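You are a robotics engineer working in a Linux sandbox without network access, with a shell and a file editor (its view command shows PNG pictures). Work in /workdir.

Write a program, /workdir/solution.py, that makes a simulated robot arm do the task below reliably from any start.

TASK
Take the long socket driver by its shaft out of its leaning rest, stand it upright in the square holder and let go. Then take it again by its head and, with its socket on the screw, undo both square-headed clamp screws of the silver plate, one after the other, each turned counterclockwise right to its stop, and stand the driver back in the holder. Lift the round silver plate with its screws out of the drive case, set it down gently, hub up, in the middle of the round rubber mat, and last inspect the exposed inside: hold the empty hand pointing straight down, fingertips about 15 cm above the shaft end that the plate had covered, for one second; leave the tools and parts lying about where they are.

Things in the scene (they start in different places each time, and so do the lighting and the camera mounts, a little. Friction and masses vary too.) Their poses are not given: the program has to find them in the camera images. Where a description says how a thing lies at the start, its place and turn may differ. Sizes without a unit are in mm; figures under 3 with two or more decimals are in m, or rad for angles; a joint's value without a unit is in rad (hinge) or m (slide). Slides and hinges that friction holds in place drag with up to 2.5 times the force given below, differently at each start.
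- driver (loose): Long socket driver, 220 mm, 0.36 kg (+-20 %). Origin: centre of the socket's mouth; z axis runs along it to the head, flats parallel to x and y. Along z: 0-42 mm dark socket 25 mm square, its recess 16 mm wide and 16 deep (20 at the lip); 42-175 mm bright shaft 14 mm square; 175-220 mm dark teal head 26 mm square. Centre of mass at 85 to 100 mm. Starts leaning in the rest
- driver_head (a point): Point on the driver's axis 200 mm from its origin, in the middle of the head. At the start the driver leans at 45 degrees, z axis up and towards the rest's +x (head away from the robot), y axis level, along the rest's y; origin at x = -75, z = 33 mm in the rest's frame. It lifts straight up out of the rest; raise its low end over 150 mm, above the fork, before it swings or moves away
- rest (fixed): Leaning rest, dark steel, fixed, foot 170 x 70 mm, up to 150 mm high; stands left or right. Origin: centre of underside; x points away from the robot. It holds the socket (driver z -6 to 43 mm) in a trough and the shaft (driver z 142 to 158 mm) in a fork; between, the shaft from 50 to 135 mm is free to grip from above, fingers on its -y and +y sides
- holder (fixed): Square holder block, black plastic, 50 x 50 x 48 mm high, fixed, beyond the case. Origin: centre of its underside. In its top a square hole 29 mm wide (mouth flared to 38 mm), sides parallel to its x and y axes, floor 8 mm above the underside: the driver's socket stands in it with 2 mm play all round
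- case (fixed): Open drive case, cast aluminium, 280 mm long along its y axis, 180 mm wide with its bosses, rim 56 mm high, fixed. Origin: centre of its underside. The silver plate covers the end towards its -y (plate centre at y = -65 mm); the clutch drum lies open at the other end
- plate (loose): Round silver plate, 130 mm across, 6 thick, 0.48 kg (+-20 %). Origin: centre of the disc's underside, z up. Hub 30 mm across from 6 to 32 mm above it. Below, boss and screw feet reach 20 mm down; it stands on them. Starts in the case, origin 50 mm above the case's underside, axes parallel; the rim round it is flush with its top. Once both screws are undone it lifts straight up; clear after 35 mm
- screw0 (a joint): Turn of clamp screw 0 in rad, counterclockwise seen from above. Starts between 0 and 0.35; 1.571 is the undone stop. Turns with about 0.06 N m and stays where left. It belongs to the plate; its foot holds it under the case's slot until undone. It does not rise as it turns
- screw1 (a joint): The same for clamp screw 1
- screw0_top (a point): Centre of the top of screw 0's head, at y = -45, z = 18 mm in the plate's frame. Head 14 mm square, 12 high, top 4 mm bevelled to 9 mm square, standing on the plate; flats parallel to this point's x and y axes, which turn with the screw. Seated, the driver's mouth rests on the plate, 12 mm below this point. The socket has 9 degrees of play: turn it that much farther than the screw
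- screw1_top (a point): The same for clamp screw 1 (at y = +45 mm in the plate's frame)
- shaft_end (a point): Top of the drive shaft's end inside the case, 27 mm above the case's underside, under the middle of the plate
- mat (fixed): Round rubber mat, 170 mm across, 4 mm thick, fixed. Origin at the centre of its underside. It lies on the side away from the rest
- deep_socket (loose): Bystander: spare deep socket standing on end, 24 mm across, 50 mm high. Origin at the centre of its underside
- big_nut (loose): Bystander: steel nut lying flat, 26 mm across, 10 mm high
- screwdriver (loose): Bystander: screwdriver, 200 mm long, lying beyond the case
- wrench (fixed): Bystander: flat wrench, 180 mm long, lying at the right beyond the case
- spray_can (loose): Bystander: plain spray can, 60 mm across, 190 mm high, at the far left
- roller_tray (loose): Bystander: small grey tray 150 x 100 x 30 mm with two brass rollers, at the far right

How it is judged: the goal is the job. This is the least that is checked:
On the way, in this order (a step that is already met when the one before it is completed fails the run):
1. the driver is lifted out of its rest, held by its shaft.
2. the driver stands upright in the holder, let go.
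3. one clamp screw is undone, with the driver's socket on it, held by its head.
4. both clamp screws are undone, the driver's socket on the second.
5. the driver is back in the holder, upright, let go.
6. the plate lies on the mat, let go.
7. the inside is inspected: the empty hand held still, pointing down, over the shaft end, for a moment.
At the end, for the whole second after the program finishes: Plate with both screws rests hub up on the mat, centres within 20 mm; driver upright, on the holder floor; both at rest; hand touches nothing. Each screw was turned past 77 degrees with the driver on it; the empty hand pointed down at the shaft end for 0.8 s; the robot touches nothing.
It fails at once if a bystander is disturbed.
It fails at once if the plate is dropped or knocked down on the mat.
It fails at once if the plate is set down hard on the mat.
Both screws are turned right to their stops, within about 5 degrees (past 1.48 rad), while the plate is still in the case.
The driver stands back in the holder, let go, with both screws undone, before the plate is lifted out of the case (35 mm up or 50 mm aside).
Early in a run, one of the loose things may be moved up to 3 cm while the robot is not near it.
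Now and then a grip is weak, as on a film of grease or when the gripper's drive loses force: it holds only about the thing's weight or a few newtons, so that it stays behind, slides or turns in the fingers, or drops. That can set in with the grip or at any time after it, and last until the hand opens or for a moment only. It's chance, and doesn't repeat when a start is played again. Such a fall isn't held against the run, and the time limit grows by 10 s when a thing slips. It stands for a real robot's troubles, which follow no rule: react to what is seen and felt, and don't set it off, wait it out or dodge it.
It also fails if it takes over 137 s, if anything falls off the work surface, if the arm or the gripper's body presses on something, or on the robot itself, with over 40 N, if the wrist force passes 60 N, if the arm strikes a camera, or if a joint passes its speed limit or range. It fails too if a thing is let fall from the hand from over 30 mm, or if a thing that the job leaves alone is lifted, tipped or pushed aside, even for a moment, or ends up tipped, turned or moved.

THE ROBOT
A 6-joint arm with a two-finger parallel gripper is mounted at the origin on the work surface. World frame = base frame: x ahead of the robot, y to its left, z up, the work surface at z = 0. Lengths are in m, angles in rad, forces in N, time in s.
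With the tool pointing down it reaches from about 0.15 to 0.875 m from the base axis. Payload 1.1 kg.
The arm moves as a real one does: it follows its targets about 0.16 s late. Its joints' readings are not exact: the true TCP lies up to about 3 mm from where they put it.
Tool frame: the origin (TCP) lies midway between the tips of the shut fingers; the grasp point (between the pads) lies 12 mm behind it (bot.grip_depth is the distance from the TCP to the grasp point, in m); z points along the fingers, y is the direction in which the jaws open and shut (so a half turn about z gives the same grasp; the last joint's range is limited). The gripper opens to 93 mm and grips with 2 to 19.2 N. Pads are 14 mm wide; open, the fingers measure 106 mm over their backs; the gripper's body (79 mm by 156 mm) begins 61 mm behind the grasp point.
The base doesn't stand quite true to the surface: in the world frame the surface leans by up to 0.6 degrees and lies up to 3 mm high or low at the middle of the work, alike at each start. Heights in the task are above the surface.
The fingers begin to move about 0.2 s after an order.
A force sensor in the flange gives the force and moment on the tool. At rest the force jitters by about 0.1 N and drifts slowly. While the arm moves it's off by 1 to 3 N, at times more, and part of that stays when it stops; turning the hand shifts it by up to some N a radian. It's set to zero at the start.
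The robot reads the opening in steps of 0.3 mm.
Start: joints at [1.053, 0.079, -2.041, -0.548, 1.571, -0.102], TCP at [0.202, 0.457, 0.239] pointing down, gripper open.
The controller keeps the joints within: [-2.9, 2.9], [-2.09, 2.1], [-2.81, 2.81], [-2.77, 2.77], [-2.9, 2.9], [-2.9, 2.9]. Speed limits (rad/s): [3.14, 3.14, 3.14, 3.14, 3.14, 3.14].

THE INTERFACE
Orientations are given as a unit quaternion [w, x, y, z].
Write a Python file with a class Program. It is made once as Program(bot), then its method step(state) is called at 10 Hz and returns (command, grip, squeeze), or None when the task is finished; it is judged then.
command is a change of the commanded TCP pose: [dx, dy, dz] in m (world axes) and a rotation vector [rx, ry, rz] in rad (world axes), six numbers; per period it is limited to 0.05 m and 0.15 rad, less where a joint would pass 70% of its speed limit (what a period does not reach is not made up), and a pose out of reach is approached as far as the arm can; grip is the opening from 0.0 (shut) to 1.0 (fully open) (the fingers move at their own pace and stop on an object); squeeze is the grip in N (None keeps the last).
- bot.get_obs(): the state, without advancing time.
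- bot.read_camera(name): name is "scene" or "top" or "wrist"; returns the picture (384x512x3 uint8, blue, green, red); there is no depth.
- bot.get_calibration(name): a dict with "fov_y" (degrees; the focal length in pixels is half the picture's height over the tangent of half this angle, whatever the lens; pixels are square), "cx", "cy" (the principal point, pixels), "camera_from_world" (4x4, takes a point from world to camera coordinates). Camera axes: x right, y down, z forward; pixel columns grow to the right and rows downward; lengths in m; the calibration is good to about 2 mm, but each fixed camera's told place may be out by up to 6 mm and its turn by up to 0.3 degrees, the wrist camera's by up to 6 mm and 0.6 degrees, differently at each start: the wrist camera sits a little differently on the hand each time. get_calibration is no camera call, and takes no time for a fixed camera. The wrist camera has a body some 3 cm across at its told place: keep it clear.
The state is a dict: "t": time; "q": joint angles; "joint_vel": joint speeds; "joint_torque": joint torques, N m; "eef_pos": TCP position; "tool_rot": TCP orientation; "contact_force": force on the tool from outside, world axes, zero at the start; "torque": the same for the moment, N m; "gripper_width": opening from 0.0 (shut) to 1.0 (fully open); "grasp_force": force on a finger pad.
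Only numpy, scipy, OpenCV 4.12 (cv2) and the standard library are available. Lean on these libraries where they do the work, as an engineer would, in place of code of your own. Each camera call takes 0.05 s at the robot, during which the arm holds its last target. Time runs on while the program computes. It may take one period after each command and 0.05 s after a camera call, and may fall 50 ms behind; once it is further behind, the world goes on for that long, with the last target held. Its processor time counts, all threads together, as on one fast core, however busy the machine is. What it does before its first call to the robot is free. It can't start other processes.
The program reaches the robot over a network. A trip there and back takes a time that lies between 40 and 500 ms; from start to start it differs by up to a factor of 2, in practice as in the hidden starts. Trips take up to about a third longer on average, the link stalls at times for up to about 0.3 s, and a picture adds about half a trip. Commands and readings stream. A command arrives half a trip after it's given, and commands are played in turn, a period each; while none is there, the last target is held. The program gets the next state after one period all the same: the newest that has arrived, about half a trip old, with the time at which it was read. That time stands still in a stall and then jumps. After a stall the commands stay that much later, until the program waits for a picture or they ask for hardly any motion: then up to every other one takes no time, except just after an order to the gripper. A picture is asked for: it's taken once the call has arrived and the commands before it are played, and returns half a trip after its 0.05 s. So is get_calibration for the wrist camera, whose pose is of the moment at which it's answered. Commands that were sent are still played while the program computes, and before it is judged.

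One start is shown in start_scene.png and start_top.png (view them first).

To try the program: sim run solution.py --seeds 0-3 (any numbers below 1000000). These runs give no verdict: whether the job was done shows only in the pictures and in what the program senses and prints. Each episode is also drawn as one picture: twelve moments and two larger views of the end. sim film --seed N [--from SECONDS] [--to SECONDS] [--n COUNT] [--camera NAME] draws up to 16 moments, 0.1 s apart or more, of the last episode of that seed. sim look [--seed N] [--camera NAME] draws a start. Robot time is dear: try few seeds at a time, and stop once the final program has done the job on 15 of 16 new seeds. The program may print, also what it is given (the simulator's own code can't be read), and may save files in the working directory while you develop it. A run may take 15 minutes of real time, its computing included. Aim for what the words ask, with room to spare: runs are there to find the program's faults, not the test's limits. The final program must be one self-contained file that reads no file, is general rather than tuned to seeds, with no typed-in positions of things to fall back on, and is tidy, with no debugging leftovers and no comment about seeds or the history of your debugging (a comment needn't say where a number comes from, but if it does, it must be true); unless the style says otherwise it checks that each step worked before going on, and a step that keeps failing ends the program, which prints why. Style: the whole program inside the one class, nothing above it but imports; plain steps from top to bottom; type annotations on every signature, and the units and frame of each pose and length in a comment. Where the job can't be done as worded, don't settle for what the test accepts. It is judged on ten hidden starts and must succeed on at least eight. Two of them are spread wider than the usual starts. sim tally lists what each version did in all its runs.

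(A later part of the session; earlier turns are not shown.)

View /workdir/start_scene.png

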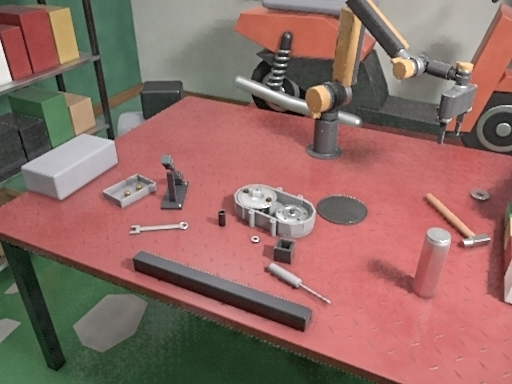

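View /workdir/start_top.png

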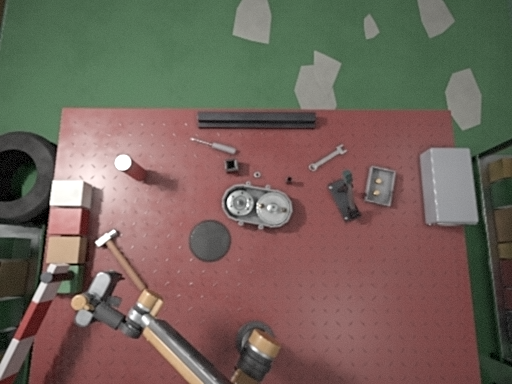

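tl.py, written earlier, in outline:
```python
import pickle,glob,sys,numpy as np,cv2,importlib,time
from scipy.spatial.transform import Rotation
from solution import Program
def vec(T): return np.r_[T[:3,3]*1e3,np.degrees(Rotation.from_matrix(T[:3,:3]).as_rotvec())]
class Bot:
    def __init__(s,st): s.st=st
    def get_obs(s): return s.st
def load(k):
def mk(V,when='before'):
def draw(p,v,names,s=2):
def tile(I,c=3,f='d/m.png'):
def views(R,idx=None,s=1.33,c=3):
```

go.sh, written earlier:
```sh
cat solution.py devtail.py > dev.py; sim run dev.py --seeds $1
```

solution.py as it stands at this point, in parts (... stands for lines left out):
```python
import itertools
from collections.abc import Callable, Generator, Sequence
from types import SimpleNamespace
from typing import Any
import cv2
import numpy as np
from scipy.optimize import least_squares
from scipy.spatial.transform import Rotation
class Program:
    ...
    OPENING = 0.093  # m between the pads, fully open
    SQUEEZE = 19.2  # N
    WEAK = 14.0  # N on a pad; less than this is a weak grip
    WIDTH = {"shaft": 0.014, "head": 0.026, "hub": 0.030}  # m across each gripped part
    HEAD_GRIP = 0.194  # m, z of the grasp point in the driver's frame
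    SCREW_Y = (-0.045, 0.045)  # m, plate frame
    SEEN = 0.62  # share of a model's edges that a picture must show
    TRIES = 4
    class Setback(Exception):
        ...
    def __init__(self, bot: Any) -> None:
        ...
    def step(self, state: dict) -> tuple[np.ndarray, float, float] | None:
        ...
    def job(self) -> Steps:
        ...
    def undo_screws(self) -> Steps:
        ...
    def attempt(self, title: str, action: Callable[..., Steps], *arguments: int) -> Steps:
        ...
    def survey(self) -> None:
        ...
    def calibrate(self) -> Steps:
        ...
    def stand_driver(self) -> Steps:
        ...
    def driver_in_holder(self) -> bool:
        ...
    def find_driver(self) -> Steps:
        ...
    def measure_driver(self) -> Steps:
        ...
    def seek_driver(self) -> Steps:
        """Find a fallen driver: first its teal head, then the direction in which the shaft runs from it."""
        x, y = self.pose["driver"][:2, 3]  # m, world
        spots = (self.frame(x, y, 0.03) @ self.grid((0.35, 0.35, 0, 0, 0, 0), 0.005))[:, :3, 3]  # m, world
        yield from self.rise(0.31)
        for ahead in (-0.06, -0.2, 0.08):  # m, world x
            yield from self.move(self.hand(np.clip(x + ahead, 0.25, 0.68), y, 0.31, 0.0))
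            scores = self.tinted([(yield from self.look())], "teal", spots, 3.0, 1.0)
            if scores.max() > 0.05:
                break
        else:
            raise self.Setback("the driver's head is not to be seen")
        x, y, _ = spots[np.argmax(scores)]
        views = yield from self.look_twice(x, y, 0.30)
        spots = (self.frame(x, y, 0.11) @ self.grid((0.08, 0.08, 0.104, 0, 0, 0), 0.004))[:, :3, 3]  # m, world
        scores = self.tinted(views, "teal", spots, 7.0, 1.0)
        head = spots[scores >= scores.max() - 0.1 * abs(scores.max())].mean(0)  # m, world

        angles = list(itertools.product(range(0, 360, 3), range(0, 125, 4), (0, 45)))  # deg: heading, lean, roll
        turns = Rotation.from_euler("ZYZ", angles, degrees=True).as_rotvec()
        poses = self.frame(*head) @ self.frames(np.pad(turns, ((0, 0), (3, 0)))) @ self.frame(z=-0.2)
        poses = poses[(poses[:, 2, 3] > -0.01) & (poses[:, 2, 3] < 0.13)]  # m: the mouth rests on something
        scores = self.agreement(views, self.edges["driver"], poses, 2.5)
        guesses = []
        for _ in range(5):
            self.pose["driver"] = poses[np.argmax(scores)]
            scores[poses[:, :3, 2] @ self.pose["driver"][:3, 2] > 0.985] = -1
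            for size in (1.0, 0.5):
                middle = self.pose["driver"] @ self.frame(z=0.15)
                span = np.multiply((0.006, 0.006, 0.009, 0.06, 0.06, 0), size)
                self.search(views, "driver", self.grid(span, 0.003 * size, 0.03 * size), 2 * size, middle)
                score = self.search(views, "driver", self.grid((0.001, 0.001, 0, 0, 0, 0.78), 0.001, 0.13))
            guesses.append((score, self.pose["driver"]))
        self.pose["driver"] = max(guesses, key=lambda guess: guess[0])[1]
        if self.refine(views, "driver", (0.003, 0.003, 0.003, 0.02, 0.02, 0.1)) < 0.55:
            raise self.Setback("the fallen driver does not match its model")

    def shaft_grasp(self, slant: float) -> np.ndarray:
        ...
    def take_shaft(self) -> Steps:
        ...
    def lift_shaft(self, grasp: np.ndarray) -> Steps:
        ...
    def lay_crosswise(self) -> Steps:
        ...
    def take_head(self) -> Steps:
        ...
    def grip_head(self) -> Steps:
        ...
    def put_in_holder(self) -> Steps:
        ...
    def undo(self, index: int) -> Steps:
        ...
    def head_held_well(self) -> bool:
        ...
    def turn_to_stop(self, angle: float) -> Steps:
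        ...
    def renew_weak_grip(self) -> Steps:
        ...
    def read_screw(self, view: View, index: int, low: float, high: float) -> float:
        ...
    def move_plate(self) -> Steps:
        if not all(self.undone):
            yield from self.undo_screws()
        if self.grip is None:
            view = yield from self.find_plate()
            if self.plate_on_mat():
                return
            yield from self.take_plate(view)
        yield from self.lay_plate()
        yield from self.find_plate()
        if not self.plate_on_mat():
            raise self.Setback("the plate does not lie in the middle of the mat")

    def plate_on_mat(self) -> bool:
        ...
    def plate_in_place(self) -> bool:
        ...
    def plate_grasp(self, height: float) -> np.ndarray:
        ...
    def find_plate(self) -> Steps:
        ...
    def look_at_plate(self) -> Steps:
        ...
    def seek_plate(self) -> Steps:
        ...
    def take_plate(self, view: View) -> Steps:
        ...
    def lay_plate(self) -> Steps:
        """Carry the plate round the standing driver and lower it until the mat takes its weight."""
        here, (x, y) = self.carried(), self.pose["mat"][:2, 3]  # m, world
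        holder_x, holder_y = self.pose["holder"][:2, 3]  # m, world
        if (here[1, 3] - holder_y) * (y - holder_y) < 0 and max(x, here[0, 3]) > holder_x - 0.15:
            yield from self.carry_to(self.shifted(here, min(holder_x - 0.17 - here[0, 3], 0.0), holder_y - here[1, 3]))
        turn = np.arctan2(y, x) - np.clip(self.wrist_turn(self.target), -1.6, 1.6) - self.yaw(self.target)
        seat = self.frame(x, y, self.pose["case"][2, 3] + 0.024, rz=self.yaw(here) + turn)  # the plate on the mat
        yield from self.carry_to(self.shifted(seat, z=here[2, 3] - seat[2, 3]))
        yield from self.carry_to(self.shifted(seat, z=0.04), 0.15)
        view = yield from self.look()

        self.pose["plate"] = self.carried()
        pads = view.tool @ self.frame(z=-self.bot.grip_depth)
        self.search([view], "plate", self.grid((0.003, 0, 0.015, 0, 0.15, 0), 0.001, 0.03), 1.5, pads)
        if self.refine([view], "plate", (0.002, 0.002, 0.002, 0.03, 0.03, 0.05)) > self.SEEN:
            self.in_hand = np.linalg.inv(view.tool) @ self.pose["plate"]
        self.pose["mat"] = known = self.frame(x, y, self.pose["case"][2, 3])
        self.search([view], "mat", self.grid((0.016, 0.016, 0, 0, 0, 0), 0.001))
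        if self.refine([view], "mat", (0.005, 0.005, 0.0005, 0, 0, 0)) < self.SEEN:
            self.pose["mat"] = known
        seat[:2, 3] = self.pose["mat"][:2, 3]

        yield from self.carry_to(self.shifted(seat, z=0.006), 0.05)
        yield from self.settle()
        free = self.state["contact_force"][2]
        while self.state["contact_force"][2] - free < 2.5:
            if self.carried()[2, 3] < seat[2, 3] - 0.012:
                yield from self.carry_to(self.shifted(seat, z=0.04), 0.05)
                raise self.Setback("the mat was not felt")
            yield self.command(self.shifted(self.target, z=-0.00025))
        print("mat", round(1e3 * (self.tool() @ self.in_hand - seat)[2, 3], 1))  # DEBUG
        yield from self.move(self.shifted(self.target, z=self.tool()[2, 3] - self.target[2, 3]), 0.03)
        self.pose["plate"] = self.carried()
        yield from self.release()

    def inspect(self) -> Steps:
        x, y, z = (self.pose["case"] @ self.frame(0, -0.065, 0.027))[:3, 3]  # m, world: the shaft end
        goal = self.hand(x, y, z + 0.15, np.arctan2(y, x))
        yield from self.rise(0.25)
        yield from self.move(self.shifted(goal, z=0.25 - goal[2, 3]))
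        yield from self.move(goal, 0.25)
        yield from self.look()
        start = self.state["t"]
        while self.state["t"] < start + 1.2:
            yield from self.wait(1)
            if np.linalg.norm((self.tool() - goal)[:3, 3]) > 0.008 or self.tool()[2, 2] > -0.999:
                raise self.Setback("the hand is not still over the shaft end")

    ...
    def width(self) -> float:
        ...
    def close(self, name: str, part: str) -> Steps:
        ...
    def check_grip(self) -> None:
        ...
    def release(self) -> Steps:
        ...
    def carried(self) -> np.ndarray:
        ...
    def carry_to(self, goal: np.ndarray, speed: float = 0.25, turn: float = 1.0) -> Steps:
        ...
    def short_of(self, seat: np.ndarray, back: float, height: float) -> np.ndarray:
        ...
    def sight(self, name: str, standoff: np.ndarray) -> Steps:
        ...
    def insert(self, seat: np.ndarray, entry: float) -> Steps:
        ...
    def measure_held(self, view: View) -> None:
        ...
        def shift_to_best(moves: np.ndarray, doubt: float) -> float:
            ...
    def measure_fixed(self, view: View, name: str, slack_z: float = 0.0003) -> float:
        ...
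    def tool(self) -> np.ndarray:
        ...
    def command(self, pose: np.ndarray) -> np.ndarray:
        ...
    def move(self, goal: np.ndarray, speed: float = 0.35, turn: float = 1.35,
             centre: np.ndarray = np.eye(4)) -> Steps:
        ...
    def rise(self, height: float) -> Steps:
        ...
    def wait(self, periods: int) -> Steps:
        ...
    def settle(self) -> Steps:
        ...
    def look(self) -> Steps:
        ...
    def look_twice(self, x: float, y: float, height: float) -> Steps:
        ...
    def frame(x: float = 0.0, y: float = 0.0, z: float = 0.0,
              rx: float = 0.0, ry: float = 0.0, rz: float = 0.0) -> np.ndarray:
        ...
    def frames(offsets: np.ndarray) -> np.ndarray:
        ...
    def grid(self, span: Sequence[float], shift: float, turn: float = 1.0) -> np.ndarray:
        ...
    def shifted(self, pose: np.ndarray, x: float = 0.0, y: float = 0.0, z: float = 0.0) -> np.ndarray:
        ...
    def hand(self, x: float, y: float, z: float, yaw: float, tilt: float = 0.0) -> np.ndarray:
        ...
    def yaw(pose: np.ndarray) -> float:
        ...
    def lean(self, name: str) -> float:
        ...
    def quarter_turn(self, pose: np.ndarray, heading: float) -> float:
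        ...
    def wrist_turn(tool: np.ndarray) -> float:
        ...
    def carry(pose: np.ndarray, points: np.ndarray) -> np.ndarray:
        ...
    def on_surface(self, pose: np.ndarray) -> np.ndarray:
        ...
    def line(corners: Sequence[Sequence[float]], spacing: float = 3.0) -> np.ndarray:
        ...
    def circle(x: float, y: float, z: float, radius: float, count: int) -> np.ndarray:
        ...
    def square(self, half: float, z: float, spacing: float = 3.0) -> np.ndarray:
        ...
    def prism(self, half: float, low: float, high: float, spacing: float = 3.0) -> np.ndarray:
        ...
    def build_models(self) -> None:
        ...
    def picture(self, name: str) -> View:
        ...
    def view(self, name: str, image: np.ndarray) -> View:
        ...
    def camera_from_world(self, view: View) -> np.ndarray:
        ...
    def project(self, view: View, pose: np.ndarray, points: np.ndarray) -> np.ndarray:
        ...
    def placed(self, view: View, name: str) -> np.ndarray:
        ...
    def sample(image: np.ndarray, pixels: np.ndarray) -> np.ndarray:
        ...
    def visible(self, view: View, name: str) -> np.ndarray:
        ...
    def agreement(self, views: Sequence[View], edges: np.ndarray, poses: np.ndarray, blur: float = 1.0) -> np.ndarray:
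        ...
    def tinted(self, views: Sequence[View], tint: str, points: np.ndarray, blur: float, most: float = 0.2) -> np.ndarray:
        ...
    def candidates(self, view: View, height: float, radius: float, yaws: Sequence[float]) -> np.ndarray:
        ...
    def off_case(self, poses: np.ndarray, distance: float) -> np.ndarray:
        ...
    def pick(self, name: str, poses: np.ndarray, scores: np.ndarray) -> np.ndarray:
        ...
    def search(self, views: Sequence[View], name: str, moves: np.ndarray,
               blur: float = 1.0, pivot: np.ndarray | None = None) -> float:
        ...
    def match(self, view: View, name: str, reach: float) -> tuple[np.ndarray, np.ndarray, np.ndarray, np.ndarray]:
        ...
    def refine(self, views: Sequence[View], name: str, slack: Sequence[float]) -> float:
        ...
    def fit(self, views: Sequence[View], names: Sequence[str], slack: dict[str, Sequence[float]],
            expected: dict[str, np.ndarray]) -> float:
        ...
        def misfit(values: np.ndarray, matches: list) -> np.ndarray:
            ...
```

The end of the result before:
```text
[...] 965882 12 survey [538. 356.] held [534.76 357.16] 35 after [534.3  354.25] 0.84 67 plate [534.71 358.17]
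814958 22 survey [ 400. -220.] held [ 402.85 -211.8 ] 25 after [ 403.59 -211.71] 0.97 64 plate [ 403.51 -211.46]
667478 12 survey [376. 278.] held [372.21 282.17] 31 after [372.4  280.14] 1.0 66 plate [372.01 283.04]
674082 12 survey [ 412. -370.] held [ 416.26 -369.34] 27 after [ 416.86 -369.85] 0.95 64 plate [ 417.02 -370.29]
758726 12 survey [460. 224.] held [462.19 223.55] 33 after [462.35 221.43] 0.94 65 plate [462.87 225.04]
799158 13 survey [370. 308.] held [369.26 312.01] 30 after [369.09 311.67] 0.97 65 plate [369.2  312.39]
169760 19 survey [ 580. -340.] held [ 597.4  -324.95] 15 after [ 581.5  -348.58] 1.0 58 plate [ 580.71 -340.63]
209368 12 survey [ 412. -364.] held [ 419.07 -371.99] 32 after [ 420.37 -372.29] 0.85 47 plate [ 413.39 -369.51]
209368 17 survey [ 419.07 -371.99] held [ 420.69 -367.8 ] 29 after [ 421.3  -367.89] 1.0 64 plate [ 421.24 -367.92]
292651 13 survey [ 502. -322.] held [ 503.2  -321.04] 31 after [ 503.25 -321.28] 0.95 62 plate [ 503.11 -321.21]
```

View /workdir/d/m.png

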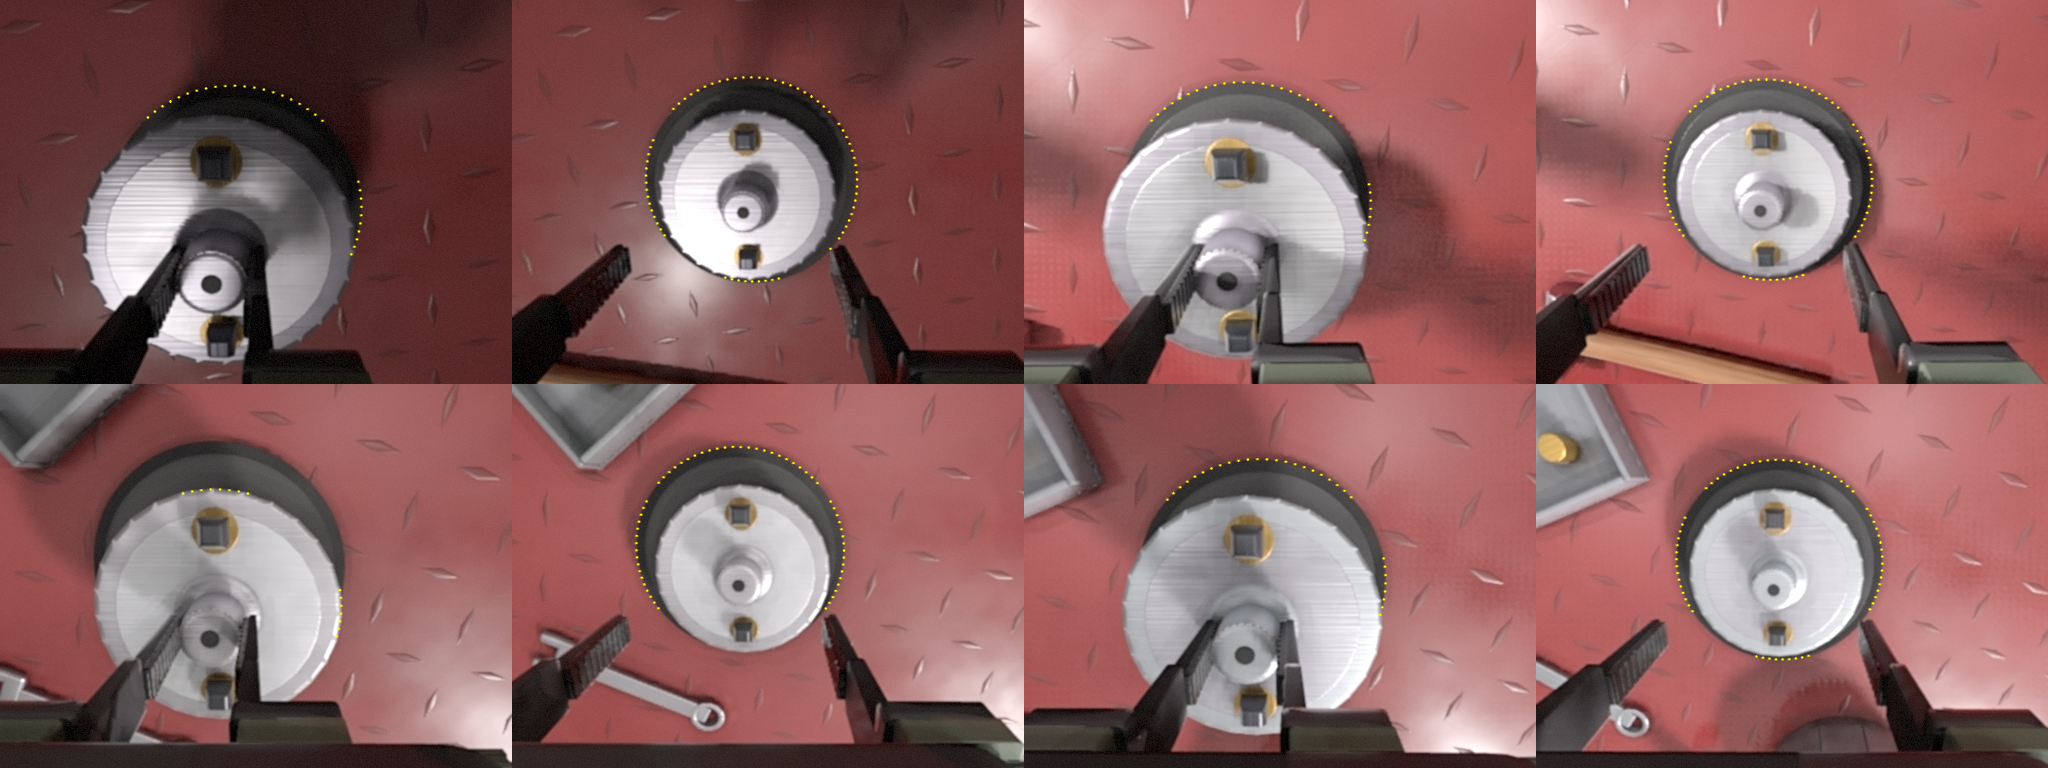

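```bash
cd /workdir && cat > ed.py <<'E'
s=open('solution.py').read()
def rep(a,b,n=1):
    global s
    assert s.count(a)==n,(a,s.count(a)); s=s.replace(a,b)
def between(a,b,new):
    global s
    i=s.index(a);j=s.index(b,i); s=s[:i]+new+s[j:]
rep('''        yield from self.carry_to(self.shifted(seat, z=here[2, 3] - seat[2, 3]))
        yield from self.carry_to(self.shifted(seat, z=0.04), 0.15)
        view = yield from self.look()

''','''        back_x, back_y, _ = -0.06 * (seat @ np.linalg.inv(self.in_hand))[:3, 0]  # m, world: brings the mat into view
        yield from self.carry_to(self.shifted(seat, back_x, back_y, here[2, 3] - seat[2, 3]))
        view = yield from self.look()
        self.check_grip()

''')
between('''        self.pose["mat"] = known = self.frame''','''        yield from self.carry_to(self.shifted(seat, z=0.006)''','''        self.measure_mat(view)
        seat[:2, 3] = self.pose["mat"][:2, 3]

        yield from self.carry_to(self.shifted(seat, z=0.035), 0.15)
''')
rep('''    def inspect(self)''','''    def measure_mat(self, view: View) -> None:
        self.pose["mat"] = known = self.frame(*self.pose["mat"][:2, 3], self.pose["case"][2, 3])
        self.search([view], "mat", self.grid((0.02, 0.02, 0, 0, 0, 0), 0.001))
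        if self.refine([view], "mat", (0.005, 0.005, 0.0005, 0, 0, 0)) < self.SEEN:
            self.pose["mat"] = known

    def inspect(self)''')
rep('''        yield from self.lay_plate()
        yield from self.find_plate()
''','''        yield from self.lay_plate()
        self.measure_mat((yield from self.find_plate()))
''')
open('solution.py','w').write(s)
E
python3 ed.py
echo "[dict(where='put_in_holder/sight/carry_to',at=7,kind='open',len=4)]" > inj/a
echo "[dict(where='undo/sight/carry_to',at=25,kind='open',len=4)]" > inj/b
echo "[dict(where='lay_plate',at=1,kind='open',len=4)]" > inj/c
echo "[dict(where='undo/sight/carry_to',at=3,kind='weak',len=300)]" > inj/d
sh go.sh 29-32
```

```text
seed 29: ran (113.41 s, 1.28 s of it while the program computed)
  peaks (forces smoothed over 0.04 s; joint_speed as a share of its limit): {'wrist_N': 15.27, 'joint_speed': 0.69}
  printed:
    d/r_1799216667634203.pkl
    INJECT 17.9 {'where': 'put_in_holder/sight/carry_to', 'at': 7, 'kind': 'open', 'len': 4, 'n': 7, 'on': 1, 'left': 4}
    19.1 s, standing the driver in the holder: the shaft slipped out of the fingers
    held 0.39 -0.01 [ 1.2  0.  -3. ] [-4.6  0.  -0. ]
    insert shaft 0.0015 0.3 29.9 [ 2.4 -9.2]
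    insert shaft 0.004 5.6 0.4 [  1.8 -10.2]
    held 0.54 0.05 [0. 0. 0.] [ 0.  0. -1.]
    insert head 0.0015 0.3 6.2 [ 0.9 -9. ]
    insert head 0.004 9.1 1.1 [ 0.1 -9.8]
    turn [1.46, 0.24, 0.1, 25.71]
    held 0.51 0.01 [ 1. -0.  0.] [ 0. -0.  1.]
    insert head 0.0015 -0.4 6.1 [ 1.3 -9.6]
    insert head 0.004 10.4 1.9 [-0.5 -8.5]
    turn [1.52, 0.21, 0.14, 25.71]
    held 0.57 0.01 [-2.2  0.8  0. ] [ 0.3 -0.8  5. ]
    insert head 0.0015 0.2 30.0 [ 1.  -9.1]
    insert head 0.004 4.3 -0.0 [ 0.4 -9.4]
    screws [-0.3 -0.3]
    lift -0.07 5.5
    mat -1.3
    Done.
seed 30: ran (108.64 s, 1.34 s of it while the program computed)
  peaks (forces smoothed over 0.04 s; joint_speed as a share of its limit): {'wrist_N': 11.8, 'joint_speed': 0.7}
  printed:
    d/r_1799216667688462.pkl
    held 0.43 0.0 [-0.3  0.  -2. ] [-2.8 -1.   1. ]
    insert shaft 0.0015 0.8 29.9 [ 1.7 -0.8]
    insert shaft 0.004 1.4 -1.5 [ 1.8 -3.8]
    insert shaft 0.007 7.5 -2.0 [ 0.4 -4.8]
    held 0.55 0.02 [0. 0. 0.] [-0.  0. -1.]
    insert head 0.0015 1.1 6.2 [2.8 0.8]
    insert head 0.004 10.1 1.5 [1.4 0.3]
    turn [1.52, 0.2, 0.11, 25.98]
    held 0.53 0.02 [-1.6  0.   0. ] [-0.3  0.  -1. ]
    insert head 0.0015 -0.3 6.1 [2.3 1. ]
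    insert head 0.004 10.6 2.1 [1.2 1.8]
    turn [1.52, 0.15, 0.14, 25.98]
    held 0.49 0.06 [-3.2  0.8  0. ] [ 1.3 -0.8 -1. ]
    insert head 0.0015 0.1 30.0 [2.5 0.9]
    insert head 0.004 4.1 0.0 [2.  0.4]
    screws [-0.3  0.8]
    lift -0.11 5.0
    INJECT 73.6 {'where': 'lay_plate', 'at': 1, 'kind': 'open', 'len': 4, 'n': 1, 'on': 1, 'left': 4}
    74.7 s, moving the plate to the mat: the hub slipped out of the fingers
    screws [-0.3 -0.3]
    lift -0.08 5.3
    mat -0.8
    Done.
seed 31: ran (132.17 s, 1.49 s of it while the program computed)
  peaks (forces smoothed over 0.04 s; joint_speed as a share of its limit): {'wrist_N': 13.48, 'joint_speed': 0.7}
  printed:
    d/r_1799216667678257.pkl
    held 0.42 -0.02 [ 1.6  0.  -4. ] [-1.6 -1.   1. ]
    insert shaft 0.0015 -0.6 29.8 [-2.4 -5.2]
    insert shaft 0.004 -0.6 -1.6 [-2.2 -7.3]
    insert shaft 0.007 5.2 -2.7 [-3.8 -7.9]
    held 0.53 0.0 [-0.  -1.6  0. ] [-0.   0.5  1. ]
    insert head 0.0015 -0.3 6.3 [ 0.8 -2.9]
    insert head 0.004 10.6 1.6 [-0.1 -0.9]
    turn [1.34, 0.23, 0.16, 25.98]
    INJECT 45.6 {'where': 'undo/sight/carry_to', 'at': 25, 'kind': 'open', 'len': 4, 'n': 25, 'on': 1, 'left': 4}
    47.4 s, undoing screw 0: the head slipped out of the fingers
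    held 0.4 -0.0 [-0.8  0.   1. ] [-0.3 -0.   0. ]
    insert shaft 0.0015 -0.5 30.2 [-3.4 -4.5]
    insert shaft 0.004 2.5 -0.8 [-3.6 -6.8]
    insert shaft 0.007 12.1 -0.9 [-5.4 -7.5]
    held 0.54 -0.01 [-1.6 -0.8  0. ] [ 0.7 -0.2  1. ]
    insert head 0.0015 0.5 6.2 [ 1.  -3.3]
    insert head 0.004 12.0 2.2 [-1.6 -0.7]
    turn [1.36, 0.16, 0.17, 26.52]
    held 0.53 -0.0 [-0.8  0.8  0. ] [-0.2 -0.8 -1. ]
    insert head 0.0015 -0.2 30.0 [ 0.8 -3.9]
    insert head 0.004 3.9 0.0 [ 1.5 -3.3]
    screws [3.1 0.8]
    lift -0.06 5.7
    mat -2.3
    Done.
seed 32: ran (69.67 s, 1.68 s of it while the program computed)
  peaks (forces smoothed over 0.04 s; joint_speed as a share of its limit): {'wrist_N': 22.34, 'joint_speed': 0.64}
  printed:
    d/r_1799216667744456.pkl
    16.8 s, standing the driver in the holder: the shaft slipped out of the fingers
    held 0.35 -0.0 [ 3.3 -0.  -2. ] [-2.3  0.  -1. ]
    insert shaft 0.0015 -0.5 30.6 [-1.3  0.4]
    insert shaft 0.004 0.2 -1.6 [-0.2 -2. ]
    insert shaft 0.007 8.8 -1.7 [-3.  -2.3]
    INJECT 40.1 {'where': 'undo/sight/carry_to', 'at': 3, 'kind': 'weak', 'len': 300, 'n': 3, 'on': 1, 'left': 300}
    held 0.01 0.34 [-9.9 -1.6  0.2] [-24.7   1.7 -21.6]
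    42.4 s: the driver has slid in the fingers
    42.4 s, undoing screw 1: the head has to be gripped afresh
    43.1 s, undoing screw 1: the head slipped out of the fingers
    49.9 s, undoing screw 1: the fallen driver does not match its model
    held 0.1 0.11 [1.3 1.6 0. ] [-29.   -0.7 -11.4]
    68.0 s: the driver has slid in the fingers
    68.0 s, undoing screw 1: the head has to be gripped afresh
    Stopped: undoing screw 1 failed 4 times.
seed 29 drawn, picture: /workdir/pics/film_43_29.png
seed 30 drawn, picture: /workdir/pics/film_43_30.png
seed 31 drawn, picture: /workdir/pics/film_43_31.png
seed 32 drawn, picture: /workdir/pics/film_43_32.png
4 run
```

```bash
cd /workdir && python3 tl.py e 744456; python3 tl.py v 744456 $(seq 8 19)
```

View /workdir/d/m.png

```text
1.5 attempt calibrating the wrist camera
1.5   calibrate
1.5     rise 0.26
9.2     fit v3 0.97 case [503.1, -49.4, -2.0, 0.2, 0.1, -5.9]
9.2     fit v3 0.89 holder [670.7, -11.4, -2.4, 0.2, 0.1, 13.4]
9.2 attempt standing the driver in the holder
9.2   stand_driver
9.2     find_driver
9.2       measure_driver
9.2         rise 0.24
12.2         fit v4 0.86 driver [388.1, -331.4, 33.4, -0.1, 44.9, 2.4]
12.2         -> True
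12.2     take_shaft
12.2       lift_shaft
14.2         close driver shaft
16.8           !! Setback('the shaft slipped out of the fingers')
16.8   stand_driver
16.8     find_driver
16.8       measure_driver
16.8         rise 0.24
18.4         fit v5 0.85 driver [387.3, -329.7, 32.3, 0.3, 44.9, 1.9]
18.4         -> True
18.4     take_shaft
18.4       lift_shaft
20.3         close driver shaft
23.3     put_in_holder
23.3       sight holder
26.4         fit v6 0.95 holder [670.2, -6.6, -2.4, 0.2, 0.1, 14.5]
26.4         -> namespace(
28.4       insert 0.03
33.2       release
34.0     find_driver
34.0       measure_driver
36.5         fit v7 0.8 driver [670.3, -7.6, 5.6, 0.2, 0.2, 12.2]
36.5         -> True
36.5 undo_screws
36.5   attempt undoing screw 1 1
36.5     undo 1
36.5       find_driver
36.5       take_head
36.5         grip_head
37.5           close driver head
40.0       sight plate
40.1             INJECT
42.4         fit v8 0.95 plate [496.6, -114.9, 47.8, 0.2, 0.1, -5.8]
42.4         -> namespace(
42.4       !! Setback('the head has to be gripped afresh')
42.4     undo 1
42.4       stand_driver
42.4         put_in_holder
42.4           sight holder
43.1                 !! Setback('the head slipped out of the fingers')
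43.1     undo 1
43.1       find_driver
43.1         seek_driver
43.1           rise 0.31
45.3           look_twice 0.5471233333345522 -0.03240548618913314 0.3
49.9             -> [namespace
49.9           fit v11 0.38 driver [401.6, 16.6, 20.3, 16.7, 17.3, -2.8]
49.9           !! Setback('the fallen driver does not match its model')
49.9     undo 1
49.9       find_driver
49.9         seek_driver
49.9           rise 0.31
55.7           look_twice 0.4066367393469684 -0.13338198361587883 0.3
60.7             -> [namespace
60.7           fit v16 0.6 driver [489.2, -67.5, -1.0, -3.3, -1.3, 145.9]
60.7       take_head
60.7         grip_head
62.9           close driver head
65.5       sight plate
68.0         fit v17 0.97 plate [497.9, -114.9, 47.8, 0.2, 0.1, -6.2]
68.0         -> namespace(
68.0       !! Setback('the head has to be gripped afresh')
68.0     !! RuntimeError('undoing screw 1 failed 4 times')
```

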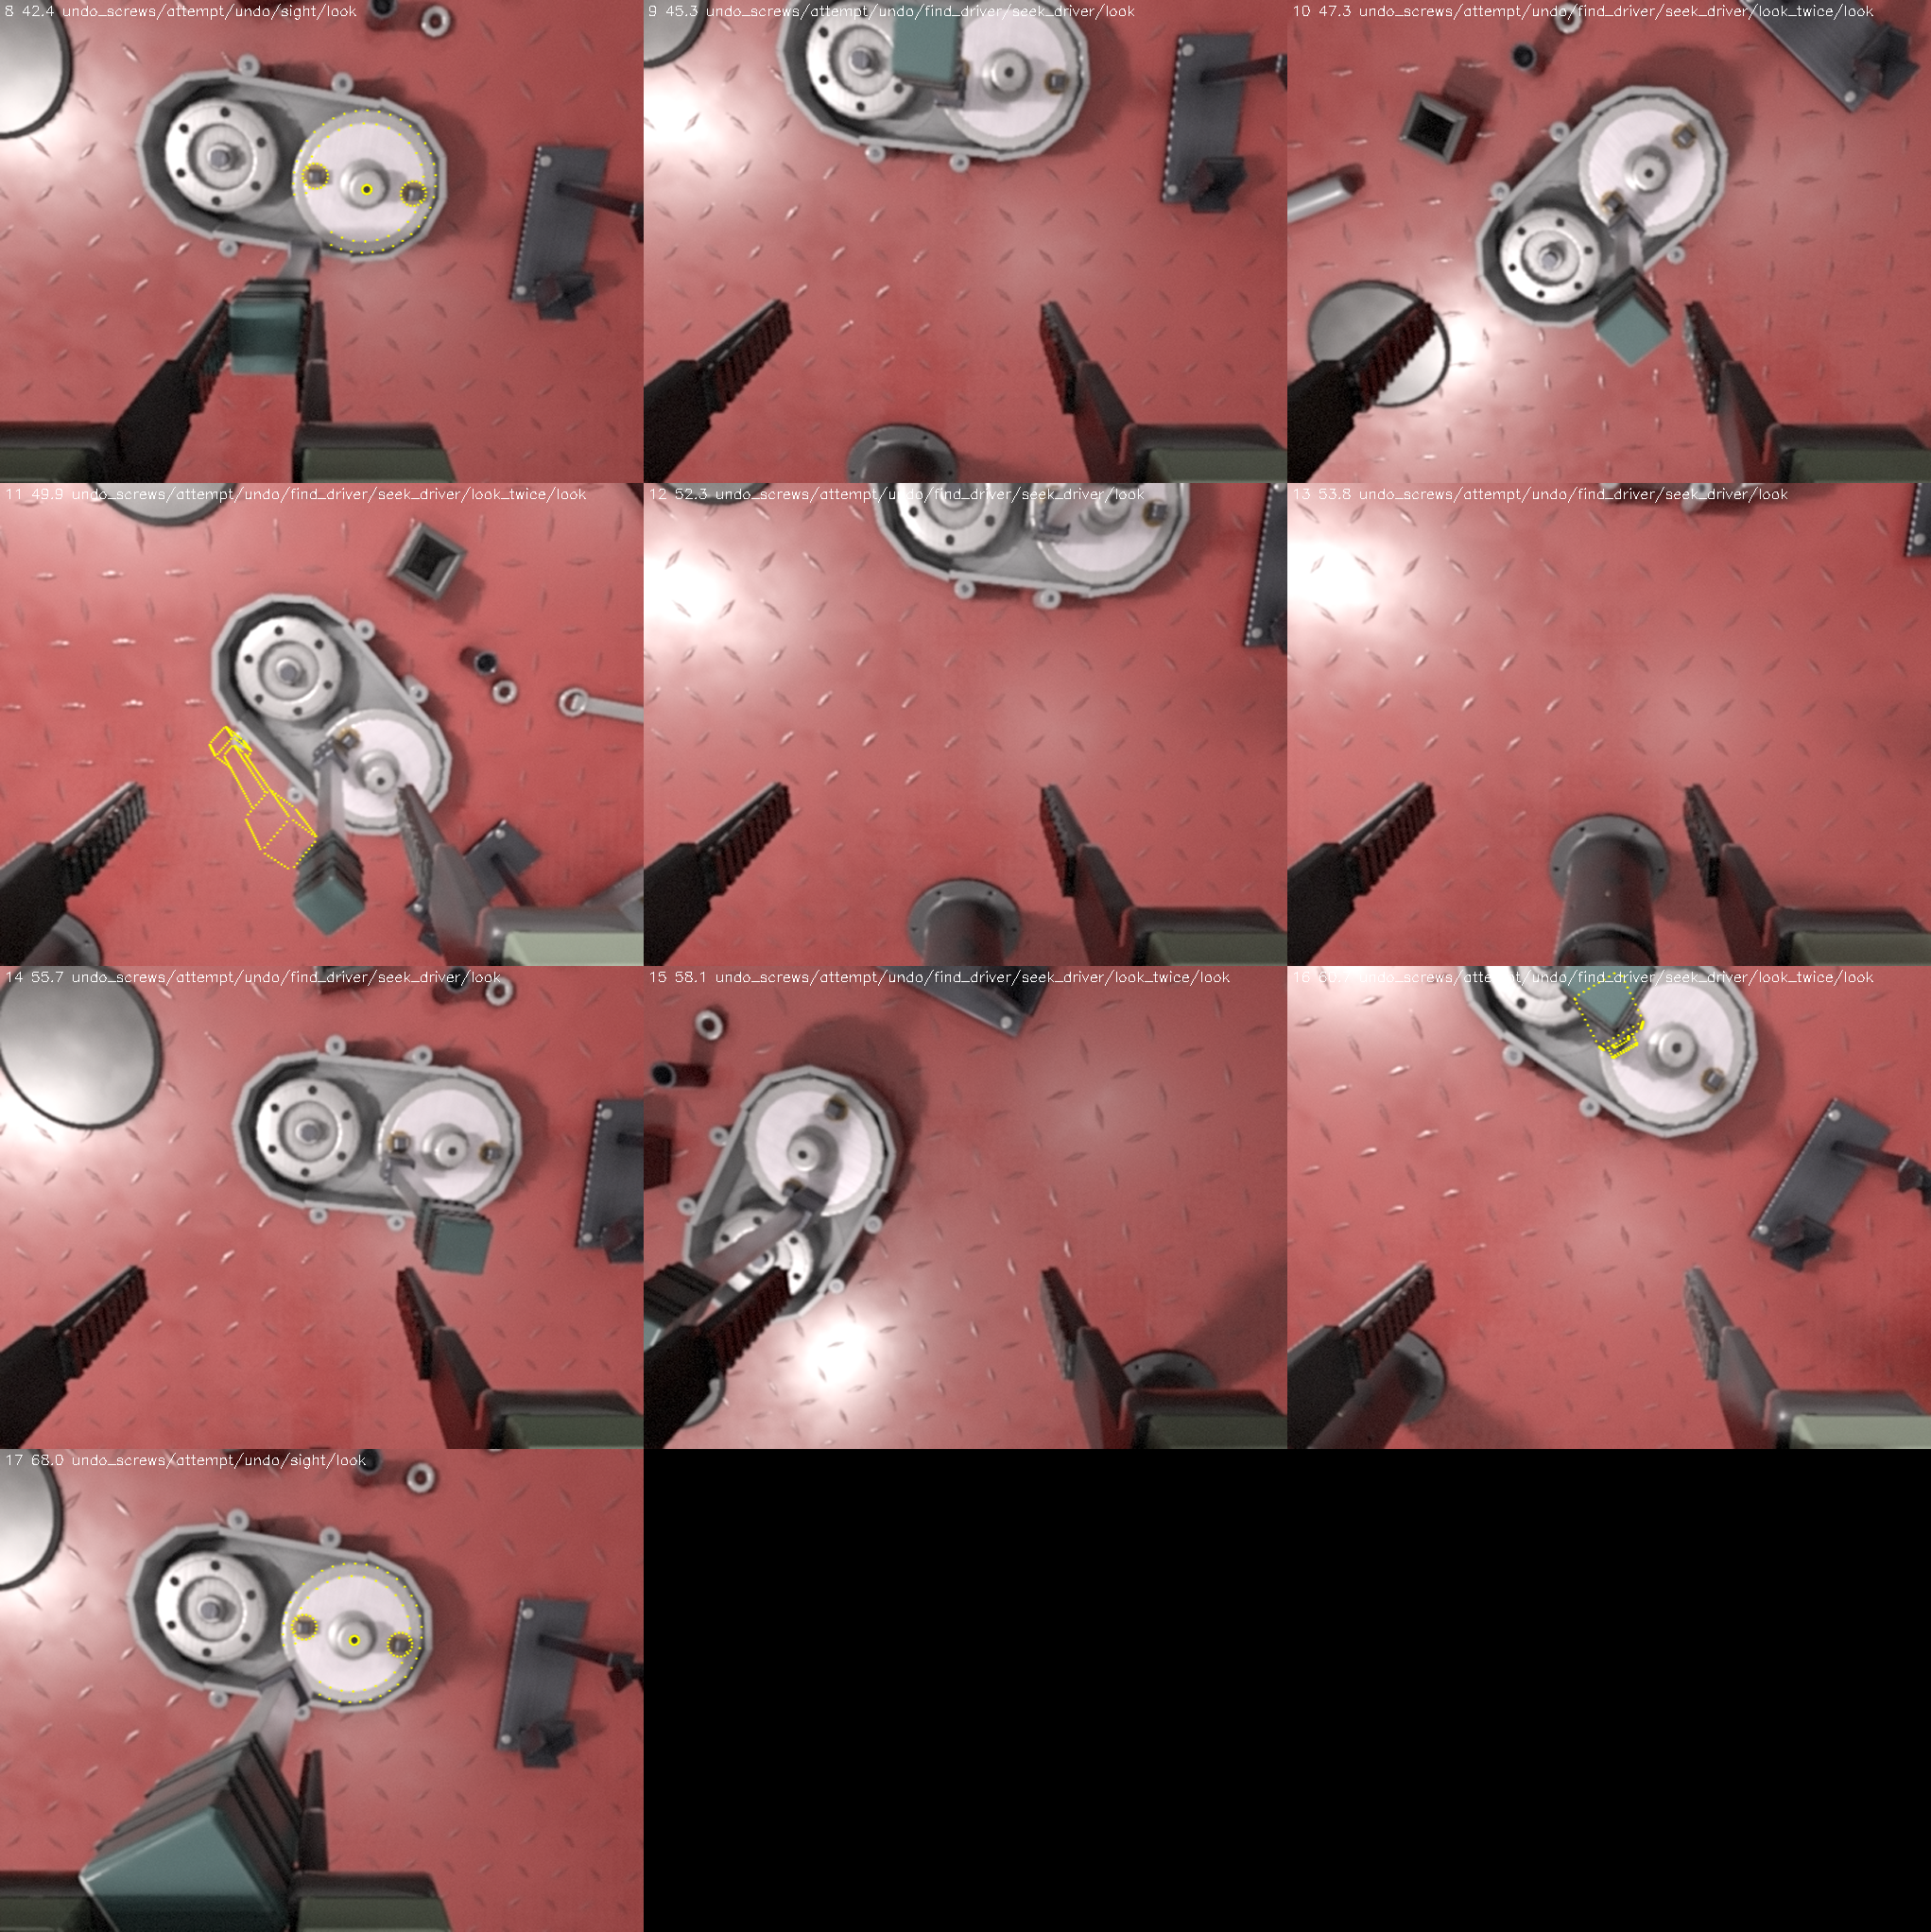

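```bash
cd /workdir && cat > ed.py <<'E'
s=open('solution.py').read()
def rep(a,b,n=1):
    global s
    assert s.count(a)==n,(a,s.count(a)); s=s.replace(a,b)
def between(a,b,new):
    global s
    i=s.index(a);j=s.index(b,i); s=s[:i]+new+s[j:]
between('''            scores = self.tinted([(yield from self.look())]''','''        angles = list(''','''            view = yield from self.look()
            scores = self.tinted([view], "teal", spots, 3.0, 1.0)
            if scores.max() > 0.05:
                break
        else:
            raise self.Setback("the driver's head is not to be seen")
        x, y, _ = spots[np.argmax(scores)]
        views = [view, *(yield from self.look_twice(x, y, 0.31))]
        head = np.array([x, y, 0.14])  # m, world
        for span, size in (((0.15, 0.15, 0.136, 0, 0, 0), 0.008), ((0.03, 0.03, 0.03, 0, 0, 0), 0.003)):
            spots = head + self.grid(span, size)[:, :3, 3]  # m, world
            scores = self.tinted(views, "teal", spots, 7.0, 1.0)
            head = spots[scores >= scores.max() - 0.1 * abs(scores.max())].mean(0)

''')
rep('''        poses = poses[(poses[:, 2, 3] > -0.01) & (poses[:, 2, 3] < 0.13)]  # m: the mouth rests on something
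        scores = self.agreement(views, self.edges["driver"], poses, 2.5)
''','''        resting = (poses[:, 2, 3] > -0.01) & (poses[:, 2, 3] < 0.13)  # m: the mouth lies on something
        scores = self.agreement(views, self.edges["driver"], poses, 2.5) - ~resting
''')
rep('TRIES = 4','TRIES = 6')
open('solution.py','w').write(s)
E
python3 ed.py; cat > t16.py <<'E'
from tl import *
I=[]
def first(R): return [i for i,V in enumerate(R['V']) if 'seek_driver/look_twice' in V['where']]
for k,i in (('744456',9),('744456',14),('169760',None),('634203',None),('678257',None)):
    R=load(k);i=i or first(R)[0]-1
    p,v=mk(R['V'][i]);vs=[mk(R['V'][j])[1] for j in (i+1,i+2)]
    def lt(*a):
        return vs
        yield
    def lk():
        return v
        yield
    p.look_twice=lt;p.look=lk;p.target[2,3]=.31;t=time.time()
    try: list(p.seek_driver())
    except Exception as e: print(e)
    print(k,vec(p.pose['driver']),round(p.lean('driver'),2),time.time()-t,p.refine([v]+vs,'driver',(.001,.001,.001,.001,.001,.001)));I+=[draw(p,x,['driver'],1) for x in [v]+vs]
tile(I,3)
E
python3 t16.py
```

View /workdir/d/m.png

```text
744456 [521.56 -34.76  68.14  15.45   1.15 -97.46] 0.24 0.487990140914917 0.6184971098265896
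744456 [484.99 -66.61  52.96   0.79  -0.92 -97.38] 0.02 0.43365979194641113 0.718944099378882
169760 [ 383.33  130.82   11.9   100.13   42.85 -102.3 ] 1.56 0.4409780502319336 0.9369127516778524
634203 [ 468.63 -200.56   11.65   -0.73   89.83    6.49] 1.57 0.46110987663269043 0.9543269230769231
678257 [ 338.49 -246.51    9.42  108.41   35.99 -106.34] 1.6 0.42894577980041504 0.7262773722627737
```

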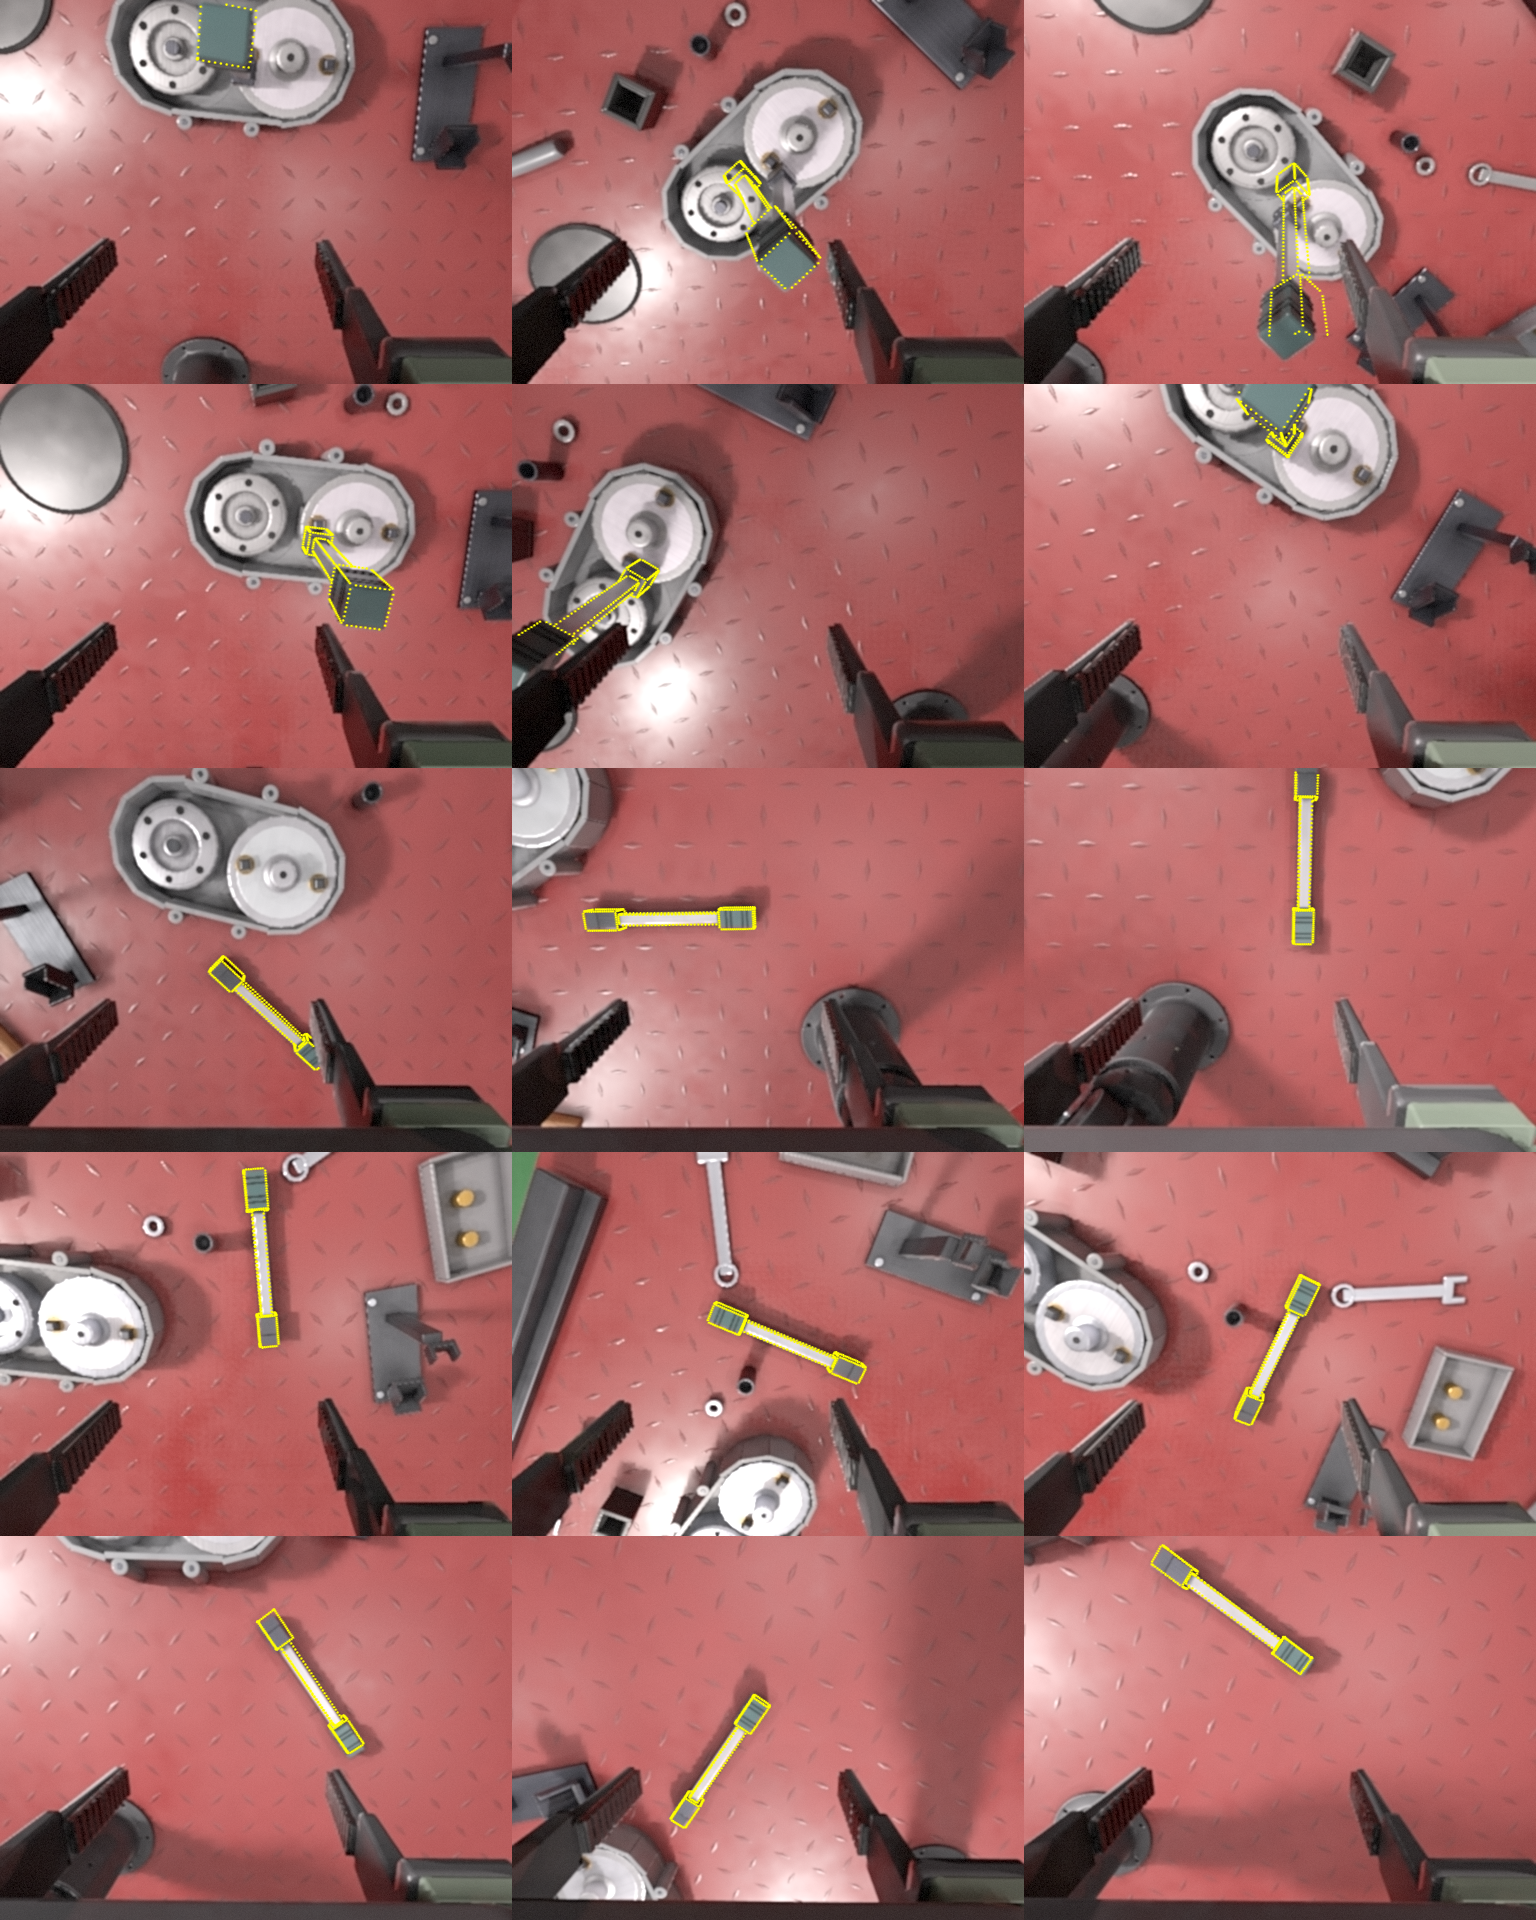

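```bash
cd /workdir && cat > ed.py <<'E'
s=open('solution.py').read()
def rep(a,b,n=1):
    global s
    assert s.count(a)==n,(a,s.count(a)); s=s.replace(a,b)
rep('''abs(scores.max())].mean(0)

''','''abs(scores.max())].mean(0)
        head[2] -= 0.014  # m; what shows teal is the head's upper face

''')
rep('''(0.003, 0.003, 0.003, 0.02, 0.02, 0.1)) < 0.55''','''(0.003, 0.003, 0.003, 0.02, 0.02, 0.1)) < 0.65''')
open('solution.py','w').write(s)
E
python3 ed.py; python3 t16.py
```

```text
the fallen driver does not match its model
744456 [ 483.41  -64.8    52.18    1.19   -0.68 -104.06] 0.02 0.4378054141998291 0.6466165413533834
the fallen driver does not match its model
744456 [ 486.98  -64.79   53.98    1.9    -0.56 -106.63] 0.03 0.4086952209472656 0.6412698412698413
169760 [ 383.06  130.78   13.6   100.82   44.03 -102.17] 1.57 0.5070672035217285 0.9381720430107527
634203 [ 468.57 -200.55   11.87   -0.81   89.96    6.4 ] 1.57 0.5031843185424805 0.9555288461538461
678257 [ 338.86 -246.09    9.66  108.61   36.4  -106.34] 1.6 0.5770072937011719 0.7108140947752126
```

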